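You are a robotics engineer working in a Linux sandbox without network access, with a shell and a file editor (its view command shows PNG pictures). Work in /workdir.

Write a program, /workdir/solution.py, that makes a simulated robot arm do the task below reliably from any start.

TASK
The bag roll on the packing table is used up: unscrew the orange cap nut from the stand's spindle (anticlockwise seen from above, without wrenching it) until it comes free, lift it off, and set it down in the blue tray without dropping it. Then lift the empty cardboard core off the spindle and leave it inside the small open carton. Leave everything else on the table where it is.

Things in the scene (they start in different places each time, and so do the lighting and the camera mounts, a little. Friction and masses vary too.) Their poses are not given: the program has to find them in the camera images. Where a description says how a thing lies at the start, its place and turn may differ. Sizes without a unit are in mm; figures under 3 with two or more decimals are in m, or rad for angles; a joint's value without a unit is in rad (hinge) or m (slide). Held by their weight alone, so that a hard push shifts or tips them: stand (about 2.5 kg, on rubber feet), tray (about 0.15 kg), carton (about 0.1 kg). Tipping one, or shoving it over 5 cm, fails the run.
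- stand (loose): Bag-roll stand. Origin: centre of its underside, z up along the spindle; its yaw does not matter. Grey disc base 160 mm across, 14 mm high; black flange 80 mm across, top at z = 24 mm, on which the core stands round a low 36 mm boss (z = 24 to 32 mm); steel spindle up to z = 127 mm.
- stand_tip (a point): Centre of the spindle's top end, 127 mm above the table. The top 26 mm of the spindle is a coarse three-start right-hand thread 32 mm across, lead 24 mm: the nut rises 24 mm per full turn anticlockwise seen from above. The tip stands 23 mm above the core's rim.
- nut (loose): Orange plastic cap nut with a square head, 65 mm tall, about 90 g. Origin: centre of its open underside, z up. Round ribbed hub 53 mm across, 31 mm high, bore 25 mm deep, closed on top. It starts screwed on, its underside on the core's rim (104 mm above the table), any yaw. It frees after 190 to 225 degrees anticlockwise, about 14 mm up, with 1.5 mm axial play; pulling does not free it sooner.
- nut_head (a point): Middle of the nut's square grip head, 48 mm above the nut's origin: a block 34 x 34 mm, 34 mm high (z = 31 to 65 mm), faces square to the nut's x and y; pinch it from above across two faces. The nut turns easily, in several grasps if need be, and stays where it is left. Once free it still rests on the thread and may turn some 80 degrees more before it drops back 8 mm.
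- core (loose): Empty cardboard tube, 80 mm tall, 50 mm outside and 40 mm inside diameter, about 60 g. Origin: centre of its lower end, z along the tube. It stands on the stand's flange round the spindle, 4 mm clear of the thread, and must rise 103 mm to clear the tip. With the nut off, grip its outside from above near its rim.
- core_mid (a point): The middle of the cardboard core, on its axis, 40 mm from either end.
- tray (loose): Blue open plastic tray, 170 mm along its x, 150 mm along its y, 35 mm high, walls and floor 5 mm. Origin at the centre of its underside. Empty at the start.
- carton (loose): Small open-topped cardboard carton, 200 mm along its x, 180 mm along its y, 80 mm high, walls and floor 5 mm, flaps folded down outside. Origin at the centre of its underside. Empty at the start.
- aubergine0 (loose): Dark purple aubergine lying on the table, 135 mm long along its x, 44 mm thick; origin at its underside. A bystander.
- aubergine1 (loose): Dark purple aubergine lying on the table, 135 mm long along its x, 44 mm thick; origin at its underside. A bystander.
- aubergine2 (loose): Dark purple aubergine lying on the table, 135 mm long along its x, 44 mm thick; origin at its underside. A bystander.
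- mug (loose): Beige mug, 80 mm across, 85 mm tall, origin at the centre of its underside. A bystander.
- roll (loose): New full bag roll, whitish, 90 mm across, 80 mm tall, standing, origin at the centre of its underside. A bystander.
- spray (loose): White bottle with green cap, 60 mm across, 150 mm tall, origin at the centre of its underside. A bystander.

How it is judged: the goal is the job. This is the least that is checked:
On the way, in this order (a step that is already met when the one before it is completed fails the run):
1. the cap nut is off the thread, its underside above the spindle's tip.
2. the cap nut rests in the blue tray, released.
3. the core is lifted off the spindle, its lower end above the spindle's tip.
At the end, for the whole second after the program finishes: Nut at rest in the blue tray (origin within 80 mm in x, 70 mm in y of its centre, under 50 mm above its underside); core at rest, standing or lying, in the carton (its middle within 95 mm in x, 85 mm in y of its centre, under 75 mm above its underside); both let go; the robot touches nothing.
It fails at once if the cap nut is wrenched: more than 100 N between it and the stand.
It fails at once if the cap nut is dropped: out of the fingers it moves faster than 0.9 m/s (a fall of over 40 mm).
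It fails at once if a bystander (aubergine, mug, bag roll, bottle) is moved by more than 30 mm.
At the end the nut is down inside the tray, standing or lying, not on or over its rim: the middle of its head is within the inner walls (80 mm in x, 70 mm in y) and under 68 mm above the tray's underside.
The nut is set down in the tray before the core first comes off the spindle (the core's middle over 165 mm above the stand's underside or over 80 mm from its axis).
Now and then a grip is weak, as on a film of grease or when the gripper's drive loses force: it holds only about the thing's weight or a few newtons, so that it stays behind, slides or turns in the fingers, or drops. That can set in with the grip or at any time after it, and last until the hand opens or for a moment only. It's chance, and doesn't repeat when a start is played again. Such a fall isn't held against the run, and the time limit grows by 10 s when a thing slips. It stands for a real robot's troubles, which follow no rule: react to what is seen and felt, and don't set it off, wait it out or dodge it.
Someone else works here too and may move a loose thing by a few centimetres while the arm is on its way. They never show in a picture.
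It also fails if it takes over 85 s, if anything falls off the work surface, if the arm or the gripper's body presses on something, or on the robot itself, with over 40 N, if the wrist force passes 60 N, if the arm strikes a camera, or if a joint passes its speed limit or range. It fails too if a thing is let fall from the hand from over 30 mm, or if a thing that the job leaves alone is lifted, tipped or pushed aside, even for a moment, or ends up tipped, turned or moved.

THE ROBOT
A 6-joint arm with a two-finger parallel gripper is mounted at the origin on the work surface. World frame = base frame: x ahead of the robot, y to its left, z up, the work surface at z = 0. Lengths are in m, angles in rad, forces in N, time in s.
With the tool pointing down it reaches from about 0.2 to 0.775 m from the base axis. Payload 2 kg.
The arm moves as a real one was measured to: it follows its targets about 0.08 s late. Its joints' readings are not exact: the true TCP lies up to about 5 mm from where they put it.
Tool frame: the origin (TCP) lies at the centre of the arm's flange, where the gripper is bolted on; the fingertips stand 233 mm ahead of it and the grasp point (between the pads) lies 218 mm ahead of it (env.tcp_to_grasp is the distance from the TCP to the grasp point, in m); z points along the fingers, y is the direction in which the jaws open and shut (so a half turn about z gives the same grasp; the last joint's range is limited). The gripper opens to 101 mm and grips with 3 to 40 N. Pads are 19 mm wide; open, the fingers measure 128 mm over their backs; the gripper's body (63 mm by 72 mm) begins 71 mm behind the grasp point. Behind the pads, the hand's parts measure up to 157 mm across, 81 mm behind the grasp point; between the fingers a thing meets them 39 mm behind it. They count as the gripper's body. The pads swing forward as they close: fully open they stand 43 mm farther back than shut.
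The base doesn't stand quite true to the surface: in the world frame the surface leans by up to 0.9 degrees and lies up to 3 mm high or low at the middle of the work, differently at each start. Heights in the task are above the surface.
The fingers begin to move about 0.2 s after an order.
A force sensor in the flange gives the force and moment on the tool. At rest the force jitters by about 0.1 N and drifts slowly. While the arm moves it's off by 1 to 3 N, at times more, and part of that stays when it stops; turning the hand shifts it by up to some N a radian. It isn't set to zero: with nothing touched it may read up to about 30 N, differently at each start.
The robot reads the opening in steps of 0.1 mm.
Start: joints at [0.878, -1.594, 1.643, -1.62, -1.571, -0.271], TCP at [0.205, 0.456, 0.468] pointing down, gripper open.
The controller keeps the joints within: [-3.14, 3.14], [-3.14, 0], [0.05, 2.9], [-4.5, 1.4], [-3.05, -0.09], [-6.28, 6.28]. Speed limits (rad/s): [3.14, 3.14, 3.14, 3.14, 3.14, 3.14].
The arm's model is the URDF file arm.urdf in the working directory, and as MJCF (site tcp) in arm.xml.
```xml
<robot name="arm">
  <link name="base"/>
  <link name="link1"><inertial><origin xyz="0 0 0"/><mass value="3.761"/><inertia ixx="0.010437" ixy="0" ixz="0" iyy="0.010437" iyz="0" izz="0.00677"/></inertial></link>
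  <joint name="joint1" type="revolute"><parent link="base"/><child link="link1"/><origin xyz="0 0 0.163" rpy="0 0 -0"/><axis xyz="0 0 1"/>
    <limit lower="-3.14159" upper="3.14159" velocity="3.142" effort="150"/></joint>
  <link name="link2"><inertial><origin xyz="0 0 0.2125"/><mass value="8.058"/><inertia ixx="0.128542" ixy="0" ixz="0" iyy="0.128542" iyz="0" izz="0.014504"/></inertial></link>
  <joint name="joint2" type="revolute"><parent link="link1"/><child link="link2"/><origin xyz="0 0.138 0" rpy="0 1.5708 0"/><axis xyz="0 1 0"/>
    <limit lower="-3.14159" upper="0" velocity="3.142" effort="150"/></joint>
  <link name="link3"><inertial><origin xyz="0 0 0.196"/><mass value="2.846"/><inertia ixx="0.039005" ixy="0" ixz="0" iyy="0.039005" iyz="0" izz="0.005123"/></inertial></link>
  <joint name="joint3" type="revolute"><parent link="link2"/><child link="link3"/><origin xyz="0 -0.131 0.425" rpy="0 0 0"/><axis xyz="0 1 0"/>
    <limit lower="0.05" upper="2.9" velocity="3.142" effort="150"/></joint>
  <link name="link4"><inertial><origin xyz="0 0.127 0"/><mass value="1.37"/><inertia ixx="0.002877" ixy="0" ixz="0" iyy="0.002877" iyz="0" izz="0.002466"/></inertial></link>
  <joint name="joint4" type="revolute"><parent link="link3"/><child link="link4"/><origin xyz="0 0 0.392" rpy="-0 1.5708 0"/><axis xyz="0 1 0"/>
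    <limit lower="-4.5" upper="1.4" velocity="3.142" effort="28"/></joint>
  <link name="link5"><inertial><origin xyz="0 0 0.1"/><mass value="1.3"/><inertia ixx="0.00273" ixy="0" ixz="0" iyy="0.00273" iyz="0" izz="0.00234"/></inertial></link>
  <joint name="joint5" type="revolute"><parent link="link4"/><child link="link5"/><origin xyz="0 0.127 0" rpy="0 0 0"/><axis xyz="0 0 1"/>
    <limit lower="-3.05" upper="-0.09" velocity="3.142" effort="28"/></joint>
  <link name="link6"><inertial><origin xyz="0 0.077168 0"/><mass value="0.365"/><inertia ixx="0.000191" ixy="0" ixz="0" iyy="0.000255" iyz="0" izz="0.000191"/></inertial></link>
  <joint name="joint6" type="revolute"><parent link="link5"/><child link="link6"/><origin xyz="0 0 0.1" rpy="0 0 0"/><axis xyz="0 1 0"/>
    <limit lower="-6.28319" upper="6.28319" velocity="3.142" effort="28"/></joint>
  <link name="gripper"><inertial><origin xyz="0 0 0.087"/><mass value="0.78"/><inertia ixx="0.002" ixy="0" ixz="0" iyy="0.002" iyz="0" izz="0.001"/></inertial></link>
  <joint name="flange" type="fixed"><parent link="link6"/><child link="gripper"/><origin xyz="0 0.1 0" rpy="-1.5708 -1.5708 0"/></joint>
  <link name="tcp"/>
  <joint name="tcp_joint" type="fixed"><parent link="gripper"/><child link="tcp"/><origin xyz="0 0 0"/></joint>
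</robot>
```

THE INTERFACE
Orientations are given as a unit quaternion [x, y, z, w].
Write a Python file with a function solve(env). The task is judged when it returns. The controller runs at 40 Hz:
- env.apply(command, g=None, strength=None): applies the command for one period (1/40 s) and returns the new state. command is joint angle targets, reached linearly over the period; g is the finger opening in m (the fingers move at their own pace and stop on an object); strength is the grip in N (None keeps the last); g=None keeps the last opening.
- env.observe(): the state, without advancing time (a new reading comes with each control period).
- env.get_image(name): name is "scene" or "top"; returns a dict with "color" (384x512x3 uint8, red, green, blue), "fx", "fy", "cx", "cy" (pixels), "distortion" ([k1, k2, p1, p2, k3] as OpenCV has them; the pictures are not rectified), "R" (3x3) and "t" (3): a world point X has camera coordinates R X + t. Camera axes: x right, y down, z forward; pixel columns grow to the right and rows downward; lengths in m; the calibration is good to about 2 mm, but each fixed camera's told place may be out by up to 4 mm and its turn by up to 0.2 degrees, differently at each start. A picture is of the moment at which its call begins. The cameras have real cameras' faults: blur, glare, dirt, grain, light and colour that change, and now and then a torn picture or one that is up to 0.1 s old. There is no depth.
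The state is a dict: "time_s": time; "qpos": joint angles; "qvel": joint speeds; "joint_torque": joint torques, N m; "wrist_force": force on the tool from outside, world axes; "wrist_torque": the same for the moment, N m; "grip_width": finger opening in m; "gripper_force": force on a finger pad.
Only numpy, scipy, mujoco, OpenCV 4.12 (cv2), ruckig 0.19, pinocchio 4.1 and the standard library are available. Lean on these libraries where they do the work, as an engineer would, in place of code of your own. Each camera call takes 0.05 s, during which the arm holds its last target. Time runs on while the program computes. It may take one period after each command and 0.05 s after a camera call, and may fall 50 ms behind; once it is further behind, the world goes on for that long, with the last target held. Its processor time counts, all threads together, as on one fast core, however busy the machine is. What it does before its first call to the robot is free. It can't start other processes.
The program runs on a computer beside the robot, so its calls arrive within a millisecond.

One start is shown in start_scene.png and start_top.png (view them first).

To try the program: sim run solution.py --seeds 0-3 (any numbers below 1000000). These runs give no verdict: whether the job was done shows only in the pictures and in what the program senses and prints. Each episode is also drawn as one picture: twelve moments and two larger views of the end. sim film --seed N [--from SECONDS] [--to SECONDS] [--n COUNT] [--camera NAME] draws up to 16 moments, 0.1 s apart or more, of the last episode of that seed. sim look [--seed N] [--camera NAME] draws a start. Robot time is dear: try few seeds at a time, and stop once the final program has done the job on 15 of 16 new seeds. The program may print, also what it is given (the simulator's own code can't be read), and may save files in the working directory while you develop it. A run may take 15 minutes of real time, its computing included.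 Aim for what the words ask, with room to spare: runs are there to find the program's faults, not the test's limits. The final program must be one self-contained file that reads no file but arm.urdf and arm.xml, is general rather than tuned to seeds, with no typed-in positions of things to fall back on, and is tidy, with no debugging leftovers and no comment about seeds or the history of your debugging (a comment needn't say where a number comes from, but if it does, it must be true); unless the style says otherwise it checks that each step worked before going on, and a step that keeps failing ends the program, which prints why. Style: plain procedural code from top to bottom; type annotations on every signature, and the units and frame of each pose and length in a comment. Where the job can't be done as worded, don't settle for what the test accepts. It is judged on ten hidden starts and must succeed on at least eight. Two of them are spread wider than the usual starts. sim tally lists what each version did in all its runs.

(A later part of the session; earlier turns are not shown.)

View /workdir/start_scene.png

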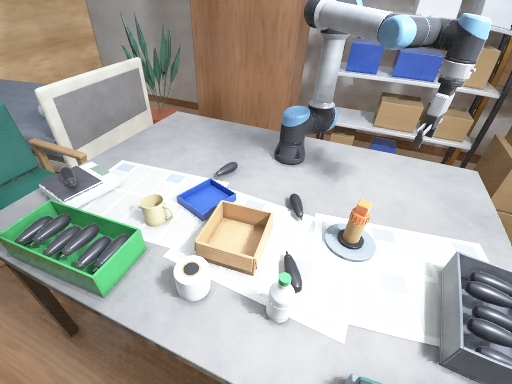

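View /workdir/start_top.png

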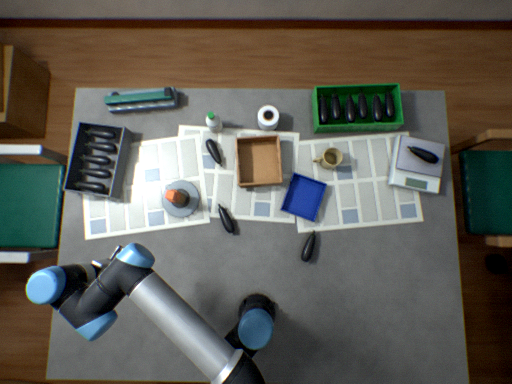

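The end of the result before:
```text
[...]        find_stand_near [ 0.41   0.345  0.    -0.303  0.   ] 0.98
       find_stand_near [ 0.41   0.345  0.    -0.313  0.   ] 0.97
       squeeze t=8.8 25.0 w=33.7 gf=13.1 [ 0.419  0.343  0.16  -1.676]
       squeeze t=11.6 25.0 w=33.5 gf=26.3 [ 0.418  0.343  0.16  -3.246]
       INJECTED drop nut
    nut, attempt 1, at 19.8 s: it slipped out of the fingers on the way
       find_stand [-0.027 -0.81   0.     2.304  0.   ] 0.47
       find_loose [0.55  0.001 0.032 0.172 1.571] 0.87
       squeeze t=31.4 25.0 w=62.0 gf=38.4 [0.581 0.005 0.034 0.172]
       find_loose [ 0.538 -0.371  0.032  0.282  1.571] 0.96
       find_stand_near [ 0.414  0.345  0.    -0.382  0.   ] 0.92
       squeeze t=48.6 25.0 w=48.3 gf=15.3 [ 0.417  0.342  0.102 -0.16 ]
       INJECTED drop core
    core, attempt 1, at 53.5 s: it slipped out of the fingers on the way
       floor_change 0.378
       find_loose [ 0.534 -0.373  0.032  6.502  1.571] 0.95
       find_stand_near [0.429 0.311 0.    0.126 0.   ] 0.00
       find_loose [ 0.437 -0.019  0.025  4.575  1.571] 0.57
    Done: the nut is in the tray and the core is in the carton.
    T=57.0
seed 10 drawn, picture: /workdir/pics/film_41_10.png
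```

```bash
cd /workdir; python - <<'E'
import sys,re; sys.path.insert(0,'dev')
from ed import rep
s=open('solution.py').read()
rep(s[s.index('    if match > needed and not beside'):s.index('        return "loose", core')],'''    core, loose_match = find_loose(views, things, CORE, blobs(views, "red", CORE_RADIUS, CORE_HEIGHT, 3))
    middle = on_axis(core, CORE_HEIGHT / 2)
    if beyond_walls(things, "carton", middle) < WALL or np.linalg.norm(middle[:2] - things["stand"][:2]) < 0.035:
        loose_match = 0.0
    if match > max(needed, min(loose_match, SURE_MATCH)) and not beside:
        things["stand"] = stand
        return "spindle", stand
    if loose_match > needed:
''')
E
python dev/tc.py 3 8 14 15; awk 'length>120{print FILENAME": "FNR}' solution.py; cat solution.py
```

```bash
cd /workdir; sed -n 215,480p solution.py
```

```text
3 49   loose [ 0.566 -0.086] 0.96   stand_near [0.626 0.183] 0.62   loose [ 0.413 -0.472] 0.57 -> carton
8 25   loose [ 0.518 -0.367] 0.00the nut is not to be seen in the tray
8 58   loose [ 0.469 -0.354] 0.92   stand_near [0.489 0.335] 0.60   loose [0.606 0.153] 0.80 -> loose
8 79   loose [ 0.469 -0.354] 0.92   stand_near [0.489 0.336] 0.60   loose [ 0.399 -0.187] 0.54 -> carton
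14 23   loose [ 0.416 -0.015] 0.00the nut is not to be seen in the tray
14 53   loose [ 0.453 -0.025] 0.95   stand_near [ 0.56  -0.228] 0.83   loose [ 0.563 -0.253] 0.84 -> loose
14 74   loose [ 0.453 -0.025] 0.95   stand_near [ 0.546 -0.234] 0.00   loose [0.546 0.386] 0.43 -> carton
15 24   loose [0.537 0.202] 0.00the nut is not to be seen in the tray
15 61   loose [0.554 0.22 ] 0.95   stand_near [ 0.61  -0.074] 0.78   loose [ 0.611 -0.075] 0.72 -> spindle
15 82   loose [0.554 0.22 ] 0.95   stand_near [ 0.61  -0.074] 0.00   loose [ 0.787 -0.151] 0.50 -> carton
solution.py: 472
"""Unscrew the cap nut into the blue tray, then move the empty core into the carton.

Units are m, rad, N and s. Every position is in the world (base) frame, unless its comment says otherwise.
  hand pose:  [x, y, z, yaw] of the grasp point of the shut fingers, tool pointing down;
              yaw is the heading along which the jaws open.
  thing pose: [x, y, z, yaw, tilt] of the thing's origin; its own z axis leans by tilt from
              the vertical towards the heading yaw.
"""
from typing import Any, Callable

import cv2
import mujoco
import numpy as np
import ruckig
from scipy.optimize import minimize
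from scipy.spatial.transform import Rotation

Array = np.ndarray
Robot = dict[str, Any]  # the connection, the arm's model, the last targets and the last readings
View = dict[str, Any]  # one camera's calibration and colour maps
Solid = list[Array]  # convex parts, each given by its corners (n x 3, m)
# What is known of the table:
#   "stand", "tray", "carton" and, once it is put away, "nut": thing poses
#   "hand_error":   where the hand feels the stand less where the cameras see it (m, world axes)
#   "scene_error":  where the scene camera alone sees the stand less where both do (m, world x and y)
#   "nut_top":      world z (m) of the hand when its fingertips touch the screwed-on nut
#   "empty_carton": carton_floor of the carton while it was empty
#   "core_stage":   "untried", "tried", "lifted" or "set down"
#   "blocked":      how many grasps of a fallen thing have failed in a row
Things = dict[str, Any]

# Sizes of the things in m, each in the thing's own frame.
TRAY_SIZE = np.array([0.170, 0.150, 0.035])
CARTON_SIZE = np.array([0.200, 0.180, 0.080])
WALL = 0.005  # walls and floors of the tray and the carton
BASE_RADIUS, BASE_HEIGHT = 0.080, 0.014
FLANGE_RADIUS, FLANGE_TOP = 0.040, 0.024
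SPINDLE_RADIUS, SPINDLE_TIP = 0.016, 0.127
CORE_RADIUS, CORE_HEIGHT = 0.025, 0.080
HUB_RADIUS, HUB_HEIGHT = 0.0265, 0.031
HEAD_WIDTH, NUT_HEIGHT = 0.034, 0.065
NUT_SEAT = FLANGE_TOP + CORE_HEIGHT  # underside of the screwed-on nut, stand frame
LEAD = 0.024 / (2 * np.pi)  # m of rise per rad

# The arm and its motions.
PERIOD = 0.025  # s
REACH = (0.20, 0.78)  # m from the base axis
YAW_AT_ZERO = -np.pi / 2  # rad, the hand's yaw with the first and last joints at zero
JOINT_SPEED = 2.9  # rad/s, never commanded faster
TRAVEL_HEIGHT = 0.24  # m, world z of the hand: what it holds clears the tallest bystander
TRAVEL_SPEED, CARRY_SPEED, TOUCH_SPEED = 0.6, 0.25, 0.013  # m/s
FIRST_YAW = -2.0  # rad, about where the hand starts, so that the wrist has range for the whole turn
FREEING_TURN = np.radians(250)  # rad from the seat: past freeing, short of dropping back
UNSCREW_SPEED = 1.3  # rad/s

# Touch and grip.
SENSOR_LEVER = 0.33  # m, wrist moment per level force on the pads
COMPLIANCE = 0.001  # m/s per N
TOUCH_FORCE, SNAG_FORCE, BINDING_FORCE = 4.0, 10.0, 25.0  # N
LIGHT_GRIP, FIRM_GRIP = 3.0, 25.0  # N
FINGERTIP = 0.0145  # m from the grasp point to the tips of the shut fingers
PAD_WIDTH = 0.019  # m
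HEAD_GRIP = (0.030, 0.051)  # m, least and greatest opening on the nut's head, however it is turned
EMPTY_GRIP = 0.017  # m, an opening below which the fingers hold nothing
HEAD_DEPTH = 0.031  # m that the hand goes down from touching the nut's top to gripping its head
CORE_GRIP = 0.070  # m, height of the grasp point in the core's frame; the palm then clears the spindle
SLIDE = 0.028  # m that a thing may have slid down in the fingers unnoticed
NUT_OPENING, CORE_OPENING = 0.072, 0.085  # m

# Checks.
GOOD_MATCH, SURE_MATCH, CERTAIN_MATCH = 0.6, 0.75, 0.85  # correlation of an outline with the picture
FAINT = 0.013  # colour contrast below which a match counts for little
CORE_CHANGE = 0.18  # change in log brightness by which a thing shows on the carton's floor
ATTEMPTS = 4


# ---------------------------------------------------------------- shapes


def cylinder(radius: float, bottom: float, top: float) -> Array:
    """Corners of a cylinder round the z axis; lengths in m, own frame."""
    turn = np.linspace(0, 2 * np.pi, 16, endpoint=False)
    return np.array([[radius * np.cos(a), radius * np.sin(a), z] for z in (bottom, top) for a in turn])


def block(length: float, width: float, bottom: float, top: float) -> Array:
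    """Corners of a block centred on the z axis; lengths in m, own frame."""
    return np.array([[x * length, y * width, z] for z in (bottom, top) for x in (-0.5, 0.5) for y in (-0.5, 0.5)])


NUT = [cylinder(HUB_RADIUS, 0, HUB_HEIGHT), block(HEAD_WIDTH, HEAD_WIDTH, HUB_HEIGHT, NUT_HEIGHT)]
CORE = [cylinder(CORE_RADIUS, 0, CORE_HEIGHT)]
TRAY = [block(TRAY_SIZE[0], TRAY_SIZE[1], 0, TRAY_SIZE[2])]
CARTON = [block(CARTON_SIZE[0], CARTON_SIZE[1], 0, CARTON_SIZE[2])]
# Only the coloured parts, in the stand's frame; the bare spindle hides part of the core's top.
STAND_WITH_CORE = [cylinder(CORE_RADIUS, FLANGE_TOP, NUT_SEAT - 0.018)]
STAND_WITH_NUT = [cylinder(CORE_RADIUS, FLANGE_TOP, NUT_SEAT)] + [part + [0, 0, NUT_SEAT] for part in NUT]
BOXES = {"tray": ("blue", TRAY, TRAY_SIZE), "carton": ("warm", CARTON, CARTON_SIZE)}


def heading(yaw: float) -> Array:
    """Level unit vector at yaw (rad), world frame."""
    return np.array([np.cos(yaw), np.sin(yaw), 0.0])


def placed(solid: Solid, pose: Array) -> Solid:
    """Take a solid from its own frame to the world frame, given its thing pose."""
    cy, sy, ct, st = np.cos(pose[3]), np.sin(pose[3]), np.cos(pose[4]), np.sin(pose[4])
    turn = np.array([[cy * ct, -sy, cy * st], [sy * ct, cy, sy * st], [-st, 0, ct]])
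    return [part @ turn.T + pose[:3] for part in solid]


# ---------------------------------------------------------------- seeing


def project(view: View, points: Array) -> Array:
    """Pixels (column, row) in the rectified picture of world points (n x 3, m)."""
    rays = (points @ view["R"].T + view["t"]) @ view["K"].T
    return rays[:, :2] / rays[:, 2:]


def outline(view: View, solid: Solid, window: tuple[int, int, int, int], zoom: int = 1) -> Array:
    """Share of each pixel of the window (left, top, width, height) that a world-frame solid covers."""
    canvas = np.zeros((window[3] * zoom, window[2] * zoom), np.uint8)
    for part in solid:
        corners = (project(view, part) - window[:2] + 0.5) * zoom - 0.5
        cv2.fillConvexPoly(canvas, cv2.convexHull(np.rint(corners * 16).astype(np.int32)), 255, cv2.LINE_AA, 4)
    return cv2.resize(canvas, window[2:], interpolation=cv2.INTER_AREA).astype(np.float32) / 255


def arm_mask(view: View, balls: Array) -> Array:
    """Pixels that the arm may cover; balls holds rows [x, y, z, radius] in m, world frame."""
    mask = np.zeros(view["window"][:1:-1], np.uint8)
    depths = balls[:, :3] @ view["R"][2] + view["t"][2]
    for pixel, radius in zip(project(view, balls[:, :3]), view["K"][0, 0] * balls[:, 3] / depths):
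        cv2.circle(mask, (round(pixel[0]), round(pixel[1])), round(radius), 1, -1)
    return mask > 0


def make_view(shots: list[dict[str, Any]], balls: Array) -> View:
    """Merge one camera's pictures into rectified, white-balanced colour maps; balls as for arm_mask."""
    first = shots[0]
    height, width = first["color"].shape[:2]
    view = {"R": first["R"], "t": first["t"], "window": (0, 0, width, height),
            "K": np.array([[first["fx"], 0, first["cx"]], [0, first["fy"], first["cy"]], [0, 0, 1]])}
    # A mean without each pixel's extremes quietens the grain and discards a torn picture.
    stack = np.array([shot["color"] for shot in shots])
    image = (stack.sum(0, dtype=np.float32) - stack.max(0) - stack.min(0)) / (len(shots) - 2)
    image = cv2.GaussianBlur(cv2.undistort(image, view["K"], first["distortion"]), (0, 0), 0.6)
    # The table is mostly grey, which gives the colour of the light.
    table = sample(view, image, search_grid(0.0, 0.03))
    table = table[(table.max(1) <= max(235, np.percentile(table.max(1), 15))) & (table.min(1) > 0)]
    light = np.median(table / table.mean(1, keepdims=True), axis=0)
    red, green, blue = cv2.split(np.minimum(image / light, 255 / light.max()))
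    level = np.maximum(np.maximum(red, green), blue) + 30
    view["warm"] = np.clip((red - blue) / level, 0.05, 0.40)
    view["red"] = np.clip((red - green - 0.25 * (green - blue).clip(0)) / level, 0.02, 0.40)  # leaves out beige
    view["blue"] = np.clip((blue - np.maximum(red, green)) / level, 0.04, 0.35)
    view["level"] = level
    view["clear"] = ~arm_mask(view, balls)
    return view


def search_grid(height: float, step: float) -> Array:
    """World points (n x 3, m), step apart, at one height over the part of the table within reach."""
    x, y = np.meshgrid(np.arange(0.15, REACH[1], step), np.arange(-0.65, 0.65, step))
    inside = (np.hypot(x, y) > REACH[0]) & (np.hypot(x, y) < REACH[1] + 0.03)
    return np.column_stack([x[inside], y[inside], np.full(inside.sum(), height)])


def sample(view: View, image: Array, points: Array) -> Array:
    """Values of a rectified image at world points (n x 3, m)."""
    column, row = np.rint(project(view, points)).astype(int).T
    return image[row.clip(0, image.shape[0] - 1), column.clip(0, image.shape[1] - 1)]


def without(views: list[View], solid: Solid) -> list[View]:
    """The views with the colour of a known world-frame solid taken out, so that it can't distract."""
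    result = []
    for view in views:
        cover = outline(view, solid, view["window"])
        seen, around = (cover > 0.5) & view["clear"], cv2.dilate(cover, np.ones((7, 7))) > 0.5
        view = dict(view)
        for colour in ("warm", "red"):
            if seen.any():
                rest = (view[colour] - np.percentile(view[colour][seen], 75)).clip(0) + view[colour].min()
                view[colour] = np.where(around, rest, view[colour])
        result.append(view)
    return result


def blobs(views: list[View], colour: str, height: float, size: float, count: int) -> list[Array]:
    """World places [x, y] where a patch of a colour stands out most, at a height and of a size in m."""
    grid = search_grid(height, 0.007)
    strength = np.zeros(len(grid))
    for view in views:
        sigma = 0.3 * size * view["K"][0, 0] / (grid.mean(0) @ view["R"][2] + view["t"][2])
        image = np.where(view["clear"], view[colour], view[colour].min())
        contrast = cv2.GaussianBlur(image, (0, 0), sigma) - cv2.GaussianBlur(image, (0, 0), 2.5 * sigma)
        strength += np.sqrt(sample(view, contrast, grid).clip(0) + 0.005)
    places = []
    for _ in range(count):
        places.append(grid[strength.argmax(), :2])
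        strength[np.linalg.norm(grid[:, :2] - places[-1], axis=1) < size] = 0
    return places


def fit(views: list[View], colour: str, solid: Solid, guesses: list[Array]) -> tuple[Array, float]:
    """Refine x, y and yaw of the best of some neighbouring thing poses until the outline matches the colour.

    Returns the thing pose and the match: a correlation, averaged over the cameras by how much they show.
    """
    patches = []
    for view in views:
        corners = project(view, np.vstack([np.vstack(placed(solid, guess)) for guess in guesses]))
        low = np.clip(corners.min(0) - 9, 0, np.array(view["window"][2:]) - 2).astype(int)
        high = np.clip(corners.max(0) + 10, low + 2, view["window"][2:]).astype(int)
        window = (*low.tolist(), *(high - low).tolist())
        clear = view["clear"][low[1]:high[1], low[0]:high[0]]
        if clear.mean() > 0.4:
            values = view[colour][low[1]:high[1], low[0]:high[0]][clear]
            # Cutting off the most vivid part evens out haze and shade across the thing.
            values = np.minimum(values, 0.4 * values.min() + 0.6 * np.percentile(values, 98))
            weight = clear.mean() ** 2 * min(values.std() + 1e-4, 0.05)
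            values = values - values.mean()
            patches.append((view, window, clear, values / np.sqrt(np.sum(values ** 2 + FAINT ** 2)), weight))
    if not patches:
        return guesses[0].copy(), 0.0

    def mismatch(pose: Array) -> float:
        """Negative match of a thing pose."""
        parts, total = placed(solid, pose), 0.0
        for camera, frame, visible, seen, share in patches:
            drawn = cv2.GaussianBlur(outline(camera, parts, frame, 3), (5, 5), 0.8)[visible]
            drawn -= drawn.mean()
            total += share * float(drawn @ seen) / (np.linalg.norm(drawn) + 1e-6)
        return -total / sum(patch[4] for patch in patches)

    start = min(guesses, key=mismatch)
    steps = np.diag([0.006, 0.006, 0, 0.15, 0])[[0, 1, 3]]  # m, m, rad
    best = minimize(lambda u: mismatch(start + u @ steps), np.zeros(3), method="Nelder-Mead",
                    options={"initial_simplex": np.eye(4, 3), "xatol": 0.04, "fatol": 1e-3, "maxfev": 150})
    return start + best.x @ steps, -float(best.fun)


def guesses_round(place: Array, spread: float, yaws: Array) -> list[Array]:
    """Upright thing poses on the table at a world place [x, y] and spread (m) to each side of it."""
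    offsets = np.array([[0, 0], [1, 0], [-1, 0], [0, 1], [0, -1]]) * spread
    return [np.array([*(place[:2] + offset), 0, yaw, 0]) for offset in offsets for yaw in yaws]


def find_box(views: list[View], colour: str, solid: Solid, size: Array) -> tuple[Array, float]:
    """Thing pose and match of the tray or the carton (size in m), searched for all over the table."""
    yaws = np.linspace(0, np.pi, 8, endpoint=False)
    fits = [fit(views, colour, solid, guesses_round(place, 0.015, yaws))
            for place in blobs(views, colour, size[2] / 2, size[1], 2)]
    pose = max(fits, key=lambda found: found[1])[0]
    fits.append(fit(views, colour, solid, [pose + [0, 0, 0, np.pi / 2, 0]]))
    fits.append(fit(views, colour, solid, [pose]))
    return max(fits[-2:], key=lambda found: found[1])


def find_stand(views: list[View]) -> tuple[Array, float]:
    """Thing pose and match of the loaded stand, searched for all over the table."""
    fits = [fit(views, "warm", STAND_WITH_NUT, guesses_round(place, 0.01, np.zeros(1)))
< truncated lines 277-618 >
...se RuntimeError("the stand is not seen in the same place twice")


def follow_box(views: list[View], things: Things, name: str) -> bool:
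    """Update the pose of the tray or the carton if the views show that it has been moved; True if so."""
    colour, solid, _ = BOXES[name]
    rough = fit(views, colour, solid, guesses_round(things[name], 0.03, things[name][3:4]))[0]
    pose, match = fit(views, colour, solid, [rough])
    moved = match > GOOD_MATCH and np.linalg.norm(pose[:2] - things[name][:2]) > 0.012
    if moved:
        things[name] = pose
    return moved


# ---------------------------------------------------------------- the steps of the job


def head_skew(opening: float) -> float:
    """Angle (rad, of unknown sign) between the pads and the head's faces, from the opening (m) in a firm grip."""
    skews = np.linspace(0, np.pi / 4, 46)
    on_pad_edges = HEAD_WIDTH / np.cos(skews) + PAD_WIDTH * np.tan(skews)
    on_corners = HEAD_WIDTH * (np.cos(skews) + np.sin(skews))
    corner_on_pad = HEAD_WIDTH * (np.cos(skews) - np.sin(skews)) < PAD_WIDTH
    return float(np.interp(opening, np.where(corner_on_pad, on_corners, on_pad_edges), skews))


def grip_head_squarely(robot: Robot) -> None:
    """Grip the nut's head flat on two faces, with the hand on the spindle's axis.

    Each pinch centres the hand along the jaws, so the second is made a quarter turn from the first.
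    A skew is taken out by trying one way and, if that was wrong, the other.
    """
    way = 1.0
    for pinch in range(5):
        grip(robot, *HEAD_GRIP)
        skew = head_skew(robot["held"])
        if pinch > 0 and skew < np.radians(3 + pinch):
            return
        set_fingers(robot, NUT_OPENING)
        quarter = np.pi / 2 if pinch == 0 else 0.0
        move(robot, robot["target"] + [0, 0, 0, way * skew - quarter], 0.1)
        if skew < np.pi / 8:  # a larger turn the wrong way ends nearer to the next pair of faces
            way = -way
    raise RuntimeError("the pads do not come flat on the nut's head")


def unscrew_nut(robot: Robot, things: Things, views: list[View]) -> float:
    """Unscrew the nut and lift it off. Returns how far (m) its underside hangs below the grasp point."""
    untouched = "nut_top" not in things
    seat = np.array([0, 0, NUT_SEAT if untouched else NUT_SEAT + 0.008, 0, 0])
    yaw = nearest_yaw(head_yaw(views, things["stand"] + seat), np.pi / 2, FIRST_YAW)
    step(robot, robot["target"], 0.0, FIRM_GRIP)
    views = hover_over_stand(robot, things, STAND_WITH_NUT, SPINDLE_TIP + NUT_HEIGHT + FINGERTIP + 0.012, yaw)
    if views:
        yaw = nearest_yaw(head_yaw(views, things["stand"] + seat), np.pi / 2, FIRST_YAW)

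    # Touch the top of the head with the shut fingers: its height tells how far the nut has still to turn.
    set_fingers(robot, 0.0)
    seated = NUT_SEAT + NUT_HEIGHT + FINGERTIP + things["hand_error"][2]  # world z of the hand at the touch
    highest = seated + (0.016 if untouched else SPINDLE_TIP - NUT_SEAT + 0.005)
    move(robot, np.r_[robot["target"][:2], highest, yaw], 0.15)
    require(lower(robot, seated - 0.016, TOUCH_SPEED), "the fingertips missed the nut")
    top = robot["target"][2]
    if untouched:
        things["nut_top"], things["hand_error"][2] = top, top - seated
    angle = float(np.clip(FREEING_TURN - (top - things["nut_top"]) / LEAD, 0.2, FREEING_TURN))

    move(robot, at_height(robot, top + 0.005), 0.1)
    set_fingers(robot, NUT_OPENING)
    require(not lower(robot, top - HEAD_DEPTH, 0.04), "a finger came down on the nut")
    grip_head_squarely(robot)

    # Follow the thread, giving way to whatever force builds up.
    aside = np.zeros(4)
    for pose in path(robot["target"], robot["target"] + [0, 0, LEAD * angle, angle], 0.1, UNSCREW_SPEED):
        aside += giving_way(robot, True)
        step(robot, pose + aside)
        require(is_held(robot), "the nut turned in the fingers")
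        require(np.linalg.norm(felt(robot)) < BINDING_FORCE, "the nut binds")
    things["hand_error"][:2] = robot["target"][:2] - things["stand"][:2]
    if not is_firm(robot):
        set_fingers(robot, NUT_OPENING)
        grip(robot, *HEAD_GRIP)
    hang = NUT_HEIGHT + FINGERTIP - HEAD_DEPTH
    lift(robot, things["hand_error"][2] + SPINDLE_TIP + hang + 0.008, 0.025)
    return hang


def draw_off_core(robot: Robot, things: Things) -> float:
    """Lift the core off the spindle. Returns how far (m) its lower end hangs below the grasp point."""
    # The jaws open along the scene camera's line of sight, in which it judges the place least well.
    camera = robot["env"].get_image("scene")
    sight = -camera["R"].T @ camera["t"] - things["stand"][:3]
    yaw = nearest_yaw(np.arctan2(sight[1], sight[0]), np.pi, 0.0)
    step(robot, robot["target"], CORE_OPENING)
    table = things["hand_error"][2]
    hover_over_stand(robot, things, STAND_WITH_CORE, table + SPINDLE_TIP + 0.04, yaw)
    move(robot, at_height(robot, table + SPINDLE_TIP + 0.01), CARRY_SPEED)
    require(not lower(robot, table + FLANGE_TOP + CORE_GRIP, 0.04), "a finger came down on the core")
    grip(robot, 2 * CORE_RADIUS - 0.005, 2 * CORE_RADIUS + 0.004)
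    things["core_stage"] = "lifted"
    lift(robot, table + SPINDLE_TIP + CORE_GRIP + 0.01, 0.07)
    return CORE_GRIP


def finger_room(things: Things, grasp: Array, width: float) -> float:
    """Distance (m) from the fingers, at a hand pose round a thing of a width (m), to the nearest known obstacle."""
    room = []
    for side in (-1, 1):
        finger = grasp[:3] + side * (width / 2 + 0.018) * heading(grasp[3])
        room += [abs(beyond_walls(things, name, finger) - WALL / 2) for name in BOXES]
        room.append(np.linalg.norm(finger[:2] - things["stand"][:2]) - FLANGE_RADIUS)
        knuckle = grasp[:3] + side * 0.06 * heading(grasp[3])
        room.append(np.linalg.norm(knuckle[:2] - things["stand"][:2]) - SPINDLE_RADIUS - 0.01)
        if "nut" in things:
            room.append(np.linalg.norm(finger[:2] - on_axis(things["nut"], HUB_HEIGHT)[:2]) - HUB_RADIUS)
    return min(room)


def pick_up(robot: Robot, things: Things, grasps: list[tuple[Array, float]]) -> float:
    """Pick a fallen thing up by the first roomy one of some grasps (hand pose, the thing's width in m).

    Returns how far (m) its underside hangs below the grasp point.
    """
    grasps = sorted(grasps, key=lambda option: -min(finger_room(things, *option), 0.025))
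    grasp, width = grasps[things["blocked"] % len(grasps)]
    things["blocked"] += 1
    hang = grasp[2] - floor_height(things, grasp)
    gap = np.clip(finger_room(things, grasp, width), 0.009, 0.016)  # m on each side of the thing
    goal = np.r_[grasp[:3] + things["hand_error"], nearest_yaw(grasp[3], np.pi, robot["start"][3])]
    require(REACH[0] < np.hypot(*goal[:2]) < REACH[1], "it has fallen out of reach")
    step(robot, robot["target"], width + 2 * gap)
    move(robot, np.r_[goal[:2], TRAVEL_HEIGHT, goal[3]], TRAVEL_SPEED)
    if not lower(robot, goal[2] + 0.07, 0.12):
        lower(robot, goal[2], 0.025)
    short = robot["target"][2] - goal[2]
    require(short < 0.01, "the fingers cannot get down beside it")
    if short > 1e-4:
        move(robot, robot["target"] + [0, 0, 0.002, 0], 0.05)
    grip(robot, HEAD_GRIP[0], width + 0.015)
    things["blocked"] = 0
    move(robot, robot["target"] + [0, 0, 0.03, 0], 0.07)
    return hang + short


def nut_grasps(views: list[View], nut: Array) -> list[tuple[Array, float]]:
    """Grasps (hand pose, width in m) of the loose nut at a thing pose, the best first."""
    if nut[4] == 0:
        yaw = head_yaw(views, nut)
        return [(np.r_[on_axis(nut, NUT_HEIGHT + FINGERTIP - HEAD_DEPTH + 0.002), yaw + turn], HEAD_WIDTH)
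                for turn in (0, np.pi / 2)]
    sink = np.array([0, 0, 0.003])  # the half-open pads stand behind the grasp point
    return [(np.r_[on_axis(nut, 0.55 * HUB_HEIGHT) - sink, nut[3] + np.pi / 2], 2 * HUB_RADIUS),
            (np.r_[on_axis(nut, NUT_HEIGHT / 2) - 2 * sink, nut[3]], NUT_HEIGHT)]


def core_grasps(core: Array) -> list[tuple[Array, float]]:
    """Grasps (hand pose, width in m) of the loose core at a thing pose, the best first."""
    if core[4] == 0:
        return [(np.r_[on_axis(core, CORE_GRIP - 0.008), yaw], 2 * CORE_RADIUS) for yaw in np.arange(0, np.pi, 0.3)]
    sink = np.array([0, 0, 0.003])  # the half-open pads stand behind the grasp point
    return [(np.r_[on_axis(core, share * CORE_HEIGHT) - sink, core[3] + np.pi / 2], 2 * CORE_RADIUS)
            for share in (0.5, 0.25, 0.75)]


def set_down(robot: Robot, things: Things, name: str, hang: float) -> None:
    """Set the held thing, hanging hang (m) below the grasp point, down in the middle of the tray or the carton."""
    table = things["hand_error"][2]
    carry(robot, at_height(robot, TRAVEL_HEIGHT))
    carry(robot, np.r_[things[name][:2], TRAVEL_HEIGHT, robot["target"][3]])
    # Look again from just over the rim, in case the box has been moved meanwhile.
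    carry(robot, at_height(robot, table + BOXES[name][2][2] + hang + SLIDE))
    for _ in range(3):
        if not follow_box(look(robot, ("scene",)), things, name):
            break
        carry(robot, np.r_[things[name][:2], robot["target"][2:]])
    resting = table + WALL + hang  # world z of the hand
    if not lower(robot, resting + SLIDE, 0.1):
        lower(robot, resting - 0.015, TOUCH_SPEED)
    set_fingers(robot, min(robot["held"] + 0.02, 0.1))
    move(robot, robot["target"] + [0, 0, 0.04, 0], 0.1)
    move(robot, at_height(robot, TRAVEL_HEIGHT), TRAVEL_SPEED)


def is_in_tray(things: Things, nut: Array) -> bool:
    """Whether both ends of the nut, at a thing pose, are inside the tray's walls."""
    return all(beyond_walls(things, "tray", on_axis(nut, height)) < -0.008 for height in (0.01, NUT_HEIGHT - 0.01))


def check_nut(views: list[View], things: Things) -> None:
    """Check that the views show the nut in the tray, and record its thing pose."""
    places = blobs(views, "red", HUB_HEIGHT, NUT_HEIGHT, 4) + [things["tray"][:2]]
    place = next(place for place in places if beyond_walls(things, "tray", place) < 0)
    nut, match = find_loose(views, things, NUT, [place])
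    require(match > GOOD_MATCH and is_in_tray(things, nut), "the nut is not to be seen in the tray")
    things["nut"] = nut


def attempt_nut(robot: Robot, things: Things) -> None:
    """Find the nut, on the stand or wherever it has fallen, and put it in the tray."""
    views = survey(robot, things)
    things.setdefault("empty_carton", carton_floor(views, things["carton"]))
    views = without(views, placed(CARTON, things["carton"]))
    stand, match = find_stand(views)
    nut, loose_match = stand, 0.0
    if "nut_top" in things:
        bare = without(views, placed(STAND_WITH_CORE, things["stand"]))
        nut, loose_match = find_loose(bare, things, NUT, blobs(bare, "red", HUB_HEIGHT, NUT_HEIGHT, 3))
    require(max(match, loose_match) > GOOD_MATCH, "the nut is not to be seen")
    if match > min(loose_match, CERTAIN_MATCH):
        things["stand"] = stand
        if "scene_error" not in things:
            things["scene_error"] = find_stand_near(views[:1], STAND_WITH_NUT, stand)[0][:2] - stand[:2]
        hang = unscrew_nut(robot, things, views)
    elif is_in_tray(things, nut):
        things["nut"] = nut
        return
    else:
        hang = pick_up(robot, things, nut_grasps(views, nut))
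    set_down(robot, things, "tray", hang)
    check_nut(without(look(robot, ("scene",)), placed(CARTON, things["carton"])), things)


def find_core(views: list[View], things: Things) -> tuple[str, Array]:
    """Where the core is ("spindle", "loose" or "carton"), with the thing pose of the stand, the core or the carton."""
    changed = floor_change(things["empty_carton"], carton_floor(views, things["carton"])) > CORE_CHANGE
    released = things["core_stage"] == "set down"
    views = without(views, placed(CARTON, things["carton"]))
    check_nut(views, things)
    if changed and released:
        return "carton", things["carton"]
    needed = SURE_MATCH if changed or released else GOOD_MATCH  # to believe that it is anywhere else
    views = without(views, placed(NUT, things["nut"]))
    stand, match = find_stand_near(views, STAND_WITH_CORE, things["stand"])
    beside = things["core_stage"] != "tried" and np.linalg.norm(stand[:2] - things["stand"][:2]) > CORE_RADIUS
    core, loose_match = find_loose(views, things, CORE, blobs(views, "red", CORE_RADIUS, CORE_HEIGHT, 3))
    middle = on_axis(core, CORE_HEIGHT / 2)
    if beyond_walls(things, "carton", middle) < WALL or np.linalg.norm(middle[:2] - things["stand"][:2]) < 0.035:
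        loose_match = 0.0
    if match > max(needed, min(loose_match, SURE_MATCH)) and not beside:
        things["stand"] = stand
        return "spindle", stand
    if loose_match > needed:
        return "loose", core
    require(changed, "the core is not to be seen")
    return "carton", things["carton"]


def attempt_core(robot: Robot, things: Things) -> None:
    """Take the core from the spindle, or from wherever it has fallen, and put it in the carton."""
    if things["core_stage"] == "untried":
        where, pose = "spindle", things["stand"]
        things["core_stage"] = "tried"
    else:
        where, pose = find_core(survey(robot, things), things)
    if where == "carton":
        return
    hang = draw_off_core(robot, things) if where == "spindle" else pick_up(robot, things, core_grasps(pose))
    set_down(robot, things, "carton", hang)
    things["core_stage"] = "set down"
    require(find_core(survey(robot, things), things)[0] == "carton", "the core is not in the carton")


def persist(robot: Robot, things: Things, name: str, attempt: Callable[[Robot, Things], None]) -> bool:
    """Make attempts until one works; after a failed one, say why and free the fingers."""
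    for count in range(1, ATTEMPTS + 1):
        try:
            if count > 1 and robot["state"]["grip_width"] > EMPTY_GRIP:
                set_fingers(robot, max(NUT_OPENING, robot["state"]["grip_width"]))
            robot["held"] = None
            attempt(robot, things)
            return True
        except RuntimeError as reason:
            print(f"{name}, attempt {count}, at {robot['state']['time_s']:.1f} s: {reason}")
        except ValueError as reason:  # trying again would mean letting go, wherever the hand is
            print(f"Stopping: {reason}.")
            return False
    print(f"Stopping: the {name} could not be put away in {ATTEMPTS} attempts.")
    return False


def solve(env: Any) -> None:
    """Put the nut in the tray, then the core in the carton."""
    cv2.setNumThreads(1)
    robot = connect(env)
    things: Things = {"hand_error": np.zeros(3), "core_stage": "untried", "blocked": 0}
    if persist(robot, things, "nut", attempt_nut) and persist(robot, things, "core", attempt_core):
        print("Done: the nut is in the tray and the core is in the carton.")
```

```text
        corners = project(view, np.vstack([np.vstack(placed(solid, guess)) for guess in guesses]))
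        low = np.clip(corners.min(0) - 9, 0, np.array(view["window"][2:]) - 2).astype(int)
        high = np.clip(corners.max(0) + 10, low + 2, view["window"][2:]).astype(int)
        window = (*low.tolist(), *(high - low).tolist())
        clear = view["clear"][low[1]:high[1], low[0]:high[0]]
        if clear.mean() > 0.4:
            values = view[colour][low[1]:high[1], low[0]:high[0]][clear]
            # Cutting off the most vivid part evens out haze and shade across the thing.
            values = np.minimum(values, 0.4 * values.min() + 0.6 * np.percentile(values, 98))
            weight = clear.mean() ** 2 * min(values.std() + 1e-4, 0.05)
            values = values - values.mean()
            patches.append((view, window, clear, values / np.sqrt(np.sum(values ** 2 + FAINT ** 2)), weight))
    if not patches:
        return guesses[0].copy(), 0.0

    def mismatch(pose: Array) -> float:
        """Negative match of a thing pose."""
        parts, total = placed(solid, pose), 0.0
        for camera, frame, visible, seen, share in patches:
            drawn = cv2.GaussianBlur(outline(camera, parts, frame, 3), (5, 5), 0.8)[visible]
            drawn -= drawn.mean()
            total += share * float(drawn @ seen) / (np.linalg.norm(drawn) + 1e-6)
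        return -total / sum(patch[4] for patch in patches)

    start = min(guesses, key=mismatch)
    steps = np.diag([0.006, 0.006, 0, 0.15, 0])[[0, 1, 3]]  # m, m, rad
    best = minimize(lambda u: mismatch(start + u @ steps), np.zeros(3), method="Nelder-Mead",
                    options={"initial_simplex": np.eye(4, 3), "xatol": 0.04, "fatol": 1e-3, "maxfev": 150})
    return start + best.x @ steps, -float(best.fun)


def guesses_round(place: Array, spread: float, yaws: Array) -> list[Array]:
    """Upright thing poses on the table at a world place [x, y] and spread (m) to each side of it."""
    offsets = np.array([[0, 0], [1, 0], [-1, 0], [0, 1], [0, -1]]) * spread
    return [np.array([*(place[:2] + offset), 0, yaw, 0]) for offset in offsets for yaw in yaws]


def find_box(views: list[View], colour: str, solid: Solid, size: Array) -> tuple[Array, float]:
    """Thing pose and match of the tray or the carton (size in m), searched for all over the table."""
    yaws = np.linspace(0, np.pi, 8, endpoint=False)
    fits = [fit(views, colour, solid, guesses_round(place, 0.015, yaws))
            for place in blobs(views, colour, size[2] / 2, size[1], 2)]
    pose = max(fits, key=lambda found: found[1])[0]
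    fits.append(fit(views, colour, solid, [pose + [0, 0, 0, np.pi / 2, 0]]))
    fits.append(fit(views, colour, solid, [pose]))
    return max(fits[-2:], key=lambda found: found[1])


def find_stand(views: list[View]) -> tuple[Array, float]:
    """Thing pose and match of the loaded stand, searched for all over the table."""
    fits = [fit(views, "warm", STAND_WITH_NUT, guesses_round(place, 0.01, np.zeros(1)))
            for place in blobs(views, "red", NUT_SEAT + HUB_HEIGHT, 2 * HUB_RADIUS, 3)]
    return max(fits, key=lambda found: found[1])


def find_stand_near(views: list[View], solid: Solid, stand: Array) -> tuple[Array, float]:
    """Thing pose and match of the stand, loaded as the solid says, within some cm of its last thing pose."""
    shifts = np.linspace(-0.06, 0.06, 11)  # m
    guesses = [stand + [x, y, 0, 0, 0] for x in shifts for y in shifts]
    starts = [stand] + [fit(views, colour, solid, guesses)[0] for colour in ("warm", "red")]
    fits = [fit(views, "warm", solid, [start]) for start in starts]
    nearby = [found for found in fits if np.linalg.norm(found[0][:2] - stand[:2]) < 0.08]
    return max(nearby, key=lambda found: found[1], default=(stand.copy(), 0.0))


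def carton_floor(views: list[View], carton: Array) -> list[Array]:
    """For each camera, log brightness over the inside of the carton, on a grid in the carton's own frame."""
    x, y = np.meshgrid(*(np.arange(-half, half, 0.003) for half in CARTON_SIZE[:2] / 2 - 0.016))
    opening = np.column_stack([x.ravel(), y.ravel(), np.full(x.size, CARTON_SIZE[2])])
    points = placed([opening], np.r_[carton[:3], nearest_yaw(carton[3], np.pi, 0.0), 0])[0]
    return [np.log(sample(view, view["level"], points)).reshape(x.shape) for view in views]


def floor_change(before: list[Array], after: list[Array]) -> float:
    """The largest local change of log brightness between two results of carton_floor."""
    return max(float(np.abs(cv2.GaussianBlur(b - a, (0, 0), 2) - cv2.GaussianBlur(b - a, (0, 0), 10)).max())
               for a, b in zip(before, after))


def head_yaw(views: list[View], nut: Array) -> float:
    """World heading (rad) of a face of the head of an upright nut, given its rough thing pose.

    The outline may shift in each picture on its own, so that the cameras' errors don't count.
    """
    yaws = np.linspace(0, np.pi / 2, 30, endpoint=False)
    zoom, slack = 6, 3  # the slack is in pixels
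    misfit, votes = np.zeros(len(yaws)), 0j
    for view in views:
        corners = project(view, placed([cylinder(HUB_RADIUS, HUB_HEIGHT + 0.01, NUT_HEIGHT)], nut)[0])
        low, high = (corners.min(0) - 2).astype(int), (corners.max(0) + 4).astype(int)
        area = np.s_[low[1] - slack:high[1] + slack, low[0] - slack:high[0] + slack]
        if view["clear"][area].mean() < 0.9 or view["warm"][area].std() < 0.02:
            continue
        seen = cv2.resize(view["warm"][area].astype(np.float32), None, fx=zoom, fy=zoom, interpolation=cv2.INTER_CUBIC)
        window = (*(low * zoom).tolist(), *((high - low) * zoom).tolist())
        enlarged = dict(view, K=view["K"] * [[zoom], [zoom], [1]])
        for i, yaw in enumerate(yaws):
            drawn = cv2.GaussianBlur(outline(enlarged, placed(NUT, np.r_[nut[:3], yaw, 0]), window), (0, 0), 0.8 * zoom)
            match = max(cv2.matchTemplate(seen, np.minimum(drawn, cap), cv2.TM_CCOEFF_NORMED).max()
                        for cap in (0.6, 0.8, 1.0))  # the colour map saturates on a vivid nut
            misfit[i] = np.log(1.001 - match)
        votes += np.sqrt(np.ptp(misfit)) * np.exp(4j * yaws[misfit.argmin()])
    return float(np.angle(votes) / 4)


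# ---------------------------------------------------------------- moving


def connect(env: Any) -> Robot:
    """Load the arm's model and read where the arm starts."""
    model = mujoco.MjModel.from_xml_path("arm.xml")
    state = env.observe()
    robot = {"env": env, "model": model, "data": mujoco.MjData(model), "state": state,
             "joints": np.array(state["qpos"]), "held": None}
    robot["target"] = hand_pose(robot)
    robot["start"] = robot["target"].copy()
    return robot


def flange(robot: Robot, joints: Array) -> tuple[Array, Array]:
    """World position (m) and rotation matrix of the TCP at the joint angles (rad)."""
    robot["data"].qpos[:] = joints
    mujoco.mj_kinematics(robot["model"], robot["data"])
    site = robot["data"].site("tcp")
    return site.xpos.copy(), site.xmat.reshape(3, 3).copy()


def hand_pose(robot: Robot) -> Array:
    """The hand pose by the joints' readings; its yaw counts whole turns of the wrist."""
    joints = robot["state"]["qpos"]
    position, turn = flange(robot, joints)
    return np.r_[position + robot["env"].tcp_to_grasp * turn[:, 2], joints[0] - joints[5] + YAW_AT_ZERO]


def step(robot: Robot, target: Array, opening: float | None = None, strength: float | None = None) -> None:
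    """Command a hand pose for one period, with the fingers' opening (m) and strength (N) if given."""
    down = np.array([0.0, 0.0, -1.0])
    wanted = np.column_stack([np.cross(heading(target[3]), down), heading(target[3]), down])
    model, data, joints, jacobian = robot["model"], robot["data"], robot["joints"].copy(), np.zeros((6, 6))
    for _ in range(3):
        position, turn = flange(robot, joints)
        mujoco.mj_comPos(model, data)
        mujoco.mj_jacSite(model, data, jacobian[:3], jacobian[3:], model.site("tcp").id)
        error = np.r_[target[:3] - robot["env"].tcp_to_grasp * down - position,
                      Rotation.from_matrix(wanted @ turn.T).as_rotvec()]
        joints += np.linalg.solve(jacobian, error)
    beyond_range = (joints < model.jnt_range[:, 0]).any() or (joints > model.jnt_range[:, 1]).any()
    if beyond_range or np.abs(joints - robot["joints"]).max() > JOINT_SPEED * PERIOD:
        raise ValueError(f"the arm cannot follow to {target.round(3)}")
    robot["joints"], robot["target"] = joints, np.array(target)
    robot["state"] = robot["env"].apply(joints, opening, strength)


def path(start: Array, goal: Array, speed: float, turn_speed: float = 2.5) -> list[Array]:
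    """Hand poses, one a period, on a smooth straight line; top speeds in m/s and rad/s."""
    request, trajectory = ruckig.InputParameter(1), ruckig.Trajectory(1)
    length, angle = np.linalg.norm(goal[:3] - start[:3]) + 1e-4, abs(goal[3] - start[3]) + 1e-3
    request.target_position = [1.0]
    swing = length / max(np.hypot(*np.linspace(start[:2], goal[:2]).T).min() - 0.06, 0.1)  # bounds the base's turn
    request.max_velocity = [min(speed / length, turn_speed / (angle + swing))]
    request.max_acceleration = [min(1.0 / length, 8.0 / angle)]
    request.max_jerk = [min(8.0 / length, 60.0 / angle)]
    ruckig.Ruckig(1).calculate(request, trajectory)
    times = np.arange(PERIOD, trajectory.duration + PERIOD, PERIOD).clip(0, trajectory.duration)
    return [start + (goal - start) * trajectory.at_time(time)[0][0] for time in times]


def hold(robot: Robot, duration: float) -> None:
    """Keep the hand where it is for a time in s."""
    for _ in range(round(duration / PERIOD)):
        step(robot, robot["target"])


def zero_wrist(robot: Robot) -> None:
    """Let the arm settle, and take what the wrist then reads (N, N m, tool frame) as no contact."""
    hold(robot, 0.15)
    readings = []
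    for _ in range(4):
        hold(robot, PERIOD)
        turn = flange(robot, robot["state"]["qpos"])[1]
        readings.append(np.array([robot["state"]["wrist_force"], robot["state"]["wrist_torque"]]) @ turn)
    robot["zero"] = np.mean(readings, axis=0)


def felt(robot: Robot) -> Array:
    """Force on the fingers (N, world axes); its level part comes from the moment, which drifts less."""
    turn = flange(robot, robot["state"]["qpos"])[1]
    force, moment = np.array([robot["state"]["wrist_force"], robot["state"]["wrist_torque"]]) - robot["zero"] @ turn.T
    return np.array([-moment[1] / SENSOR_LEVER, moment[0] / SENSOR_LEVER, force[2]])


def giving_way(robot: Robot, vertically: bool) -> Array:
    """Change of the hand pose over one period that relieves the force on the fingers."""
    force = felt(robot)
    force[2] = 0.5 * (force[2] - np.clip(force[2], -2.5, 2.5)) if vertically else 0.0
    return np.r_[np.clip(COMPLIANCE * force, -0.012, 0.012) * PERIOD, 0]


def move(robot: Robot, goal: Array, speed: float) -> None:
    """Go through free space to a hand pose, at a speed in m/s."""
    for pose in path(robot["target"], goal, speed):
        step(robot, pose)


def at_height(robot: Robot, height: float) -> Array:
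    """The commanded hand pose with its world z set to a height in m."""
    return np.r_[robot["target"][:2], height, robot["target"][3]]


def lower(robot: Robot, height: float, speed: float) -> bool:
    """Lower the hand to a world height (m) at a speed (m/s). True if it has stopped on something instead."""
    zero_wrist(robot)
    while robot["target"][2] > height + 1e-5:
        for pose in path(robot["target"], at_height(robot, height), speed):
            step(robot, pose)
            require(not robot["held"] or robot["state"]["grip_width"] > EMPTY_GRIP, "it slipped out on the way down")
            if felt(robot)[2] > TOUCH_FORCE:
                contact = hand_pose(robot)[2]
                step(robot, at_height(robot, contact - 0.001))
                hold(robot, 0.15)
                if felt(robot)[2] > 0.75 * TOUCH_FORCE:  # a real contact is still there at rest
                    move(robot, at_height(robot, contact), 0.05)
                    return True
                break
    return False


def nearest_yaw(yaw: float, period: float, near: float) -> float:
    """The heading, among those a whole number of periods from yaw, that is closest to near; all in rad."""
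    return yaw + period * round((near - yaw) / period)


def require(condition: bool, reason: str) -> None:
    """End the present attempt, for the reason given, unless the condition holds."""
    if not condition:
        raise RuntimeError(reason)


# ---------------------------------------------------------------- gripping


def set_fingers(robot: Robot, opening: float) -> None:
    """Bring the fingers to an opening in m and wait for them."""
    for _ in range(round(2.5 / PERIOD)):
        step(robot, robot["target"], opening)
        if abs(robot["state"]["grip_width"] - opening) < 0.003:
            robot["held"] = None
            return
    raise RuntimeError(f"the fingers do not reach an opening of {opening * 1000:.0f} mm")


def squeeze(robot: Robot, strength: float, widest: float) -> float:
    """Close with a strength (N) on a thing up to widest (m), centring the hand on it. Returns the opening in m."""
    widths = []
    for _ in range(round(2.5 / PERIOD)):
        step(robot, robot["target"] + giving_way(robot, True), 0.0, strength)
        widths.append(robot["state"]["grip_width"])
        if len(widths) > 12 and widths[-1] < widest and np.ptp(widths[-6:]) < 0.0005 and np.hypot(*felt(robot)[:2]) < 0.8:
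            break
    return widths[-1]


def grip(robot: Robot, narrowest: float, widest: float) -> None:
    """Close lightly, then firmly, and check that the opening is between narrowest and widest (m)."""
    zero_wrist(robot)
    squeeze(robot, LIGHT_GRIP, widest + 0.01)
```

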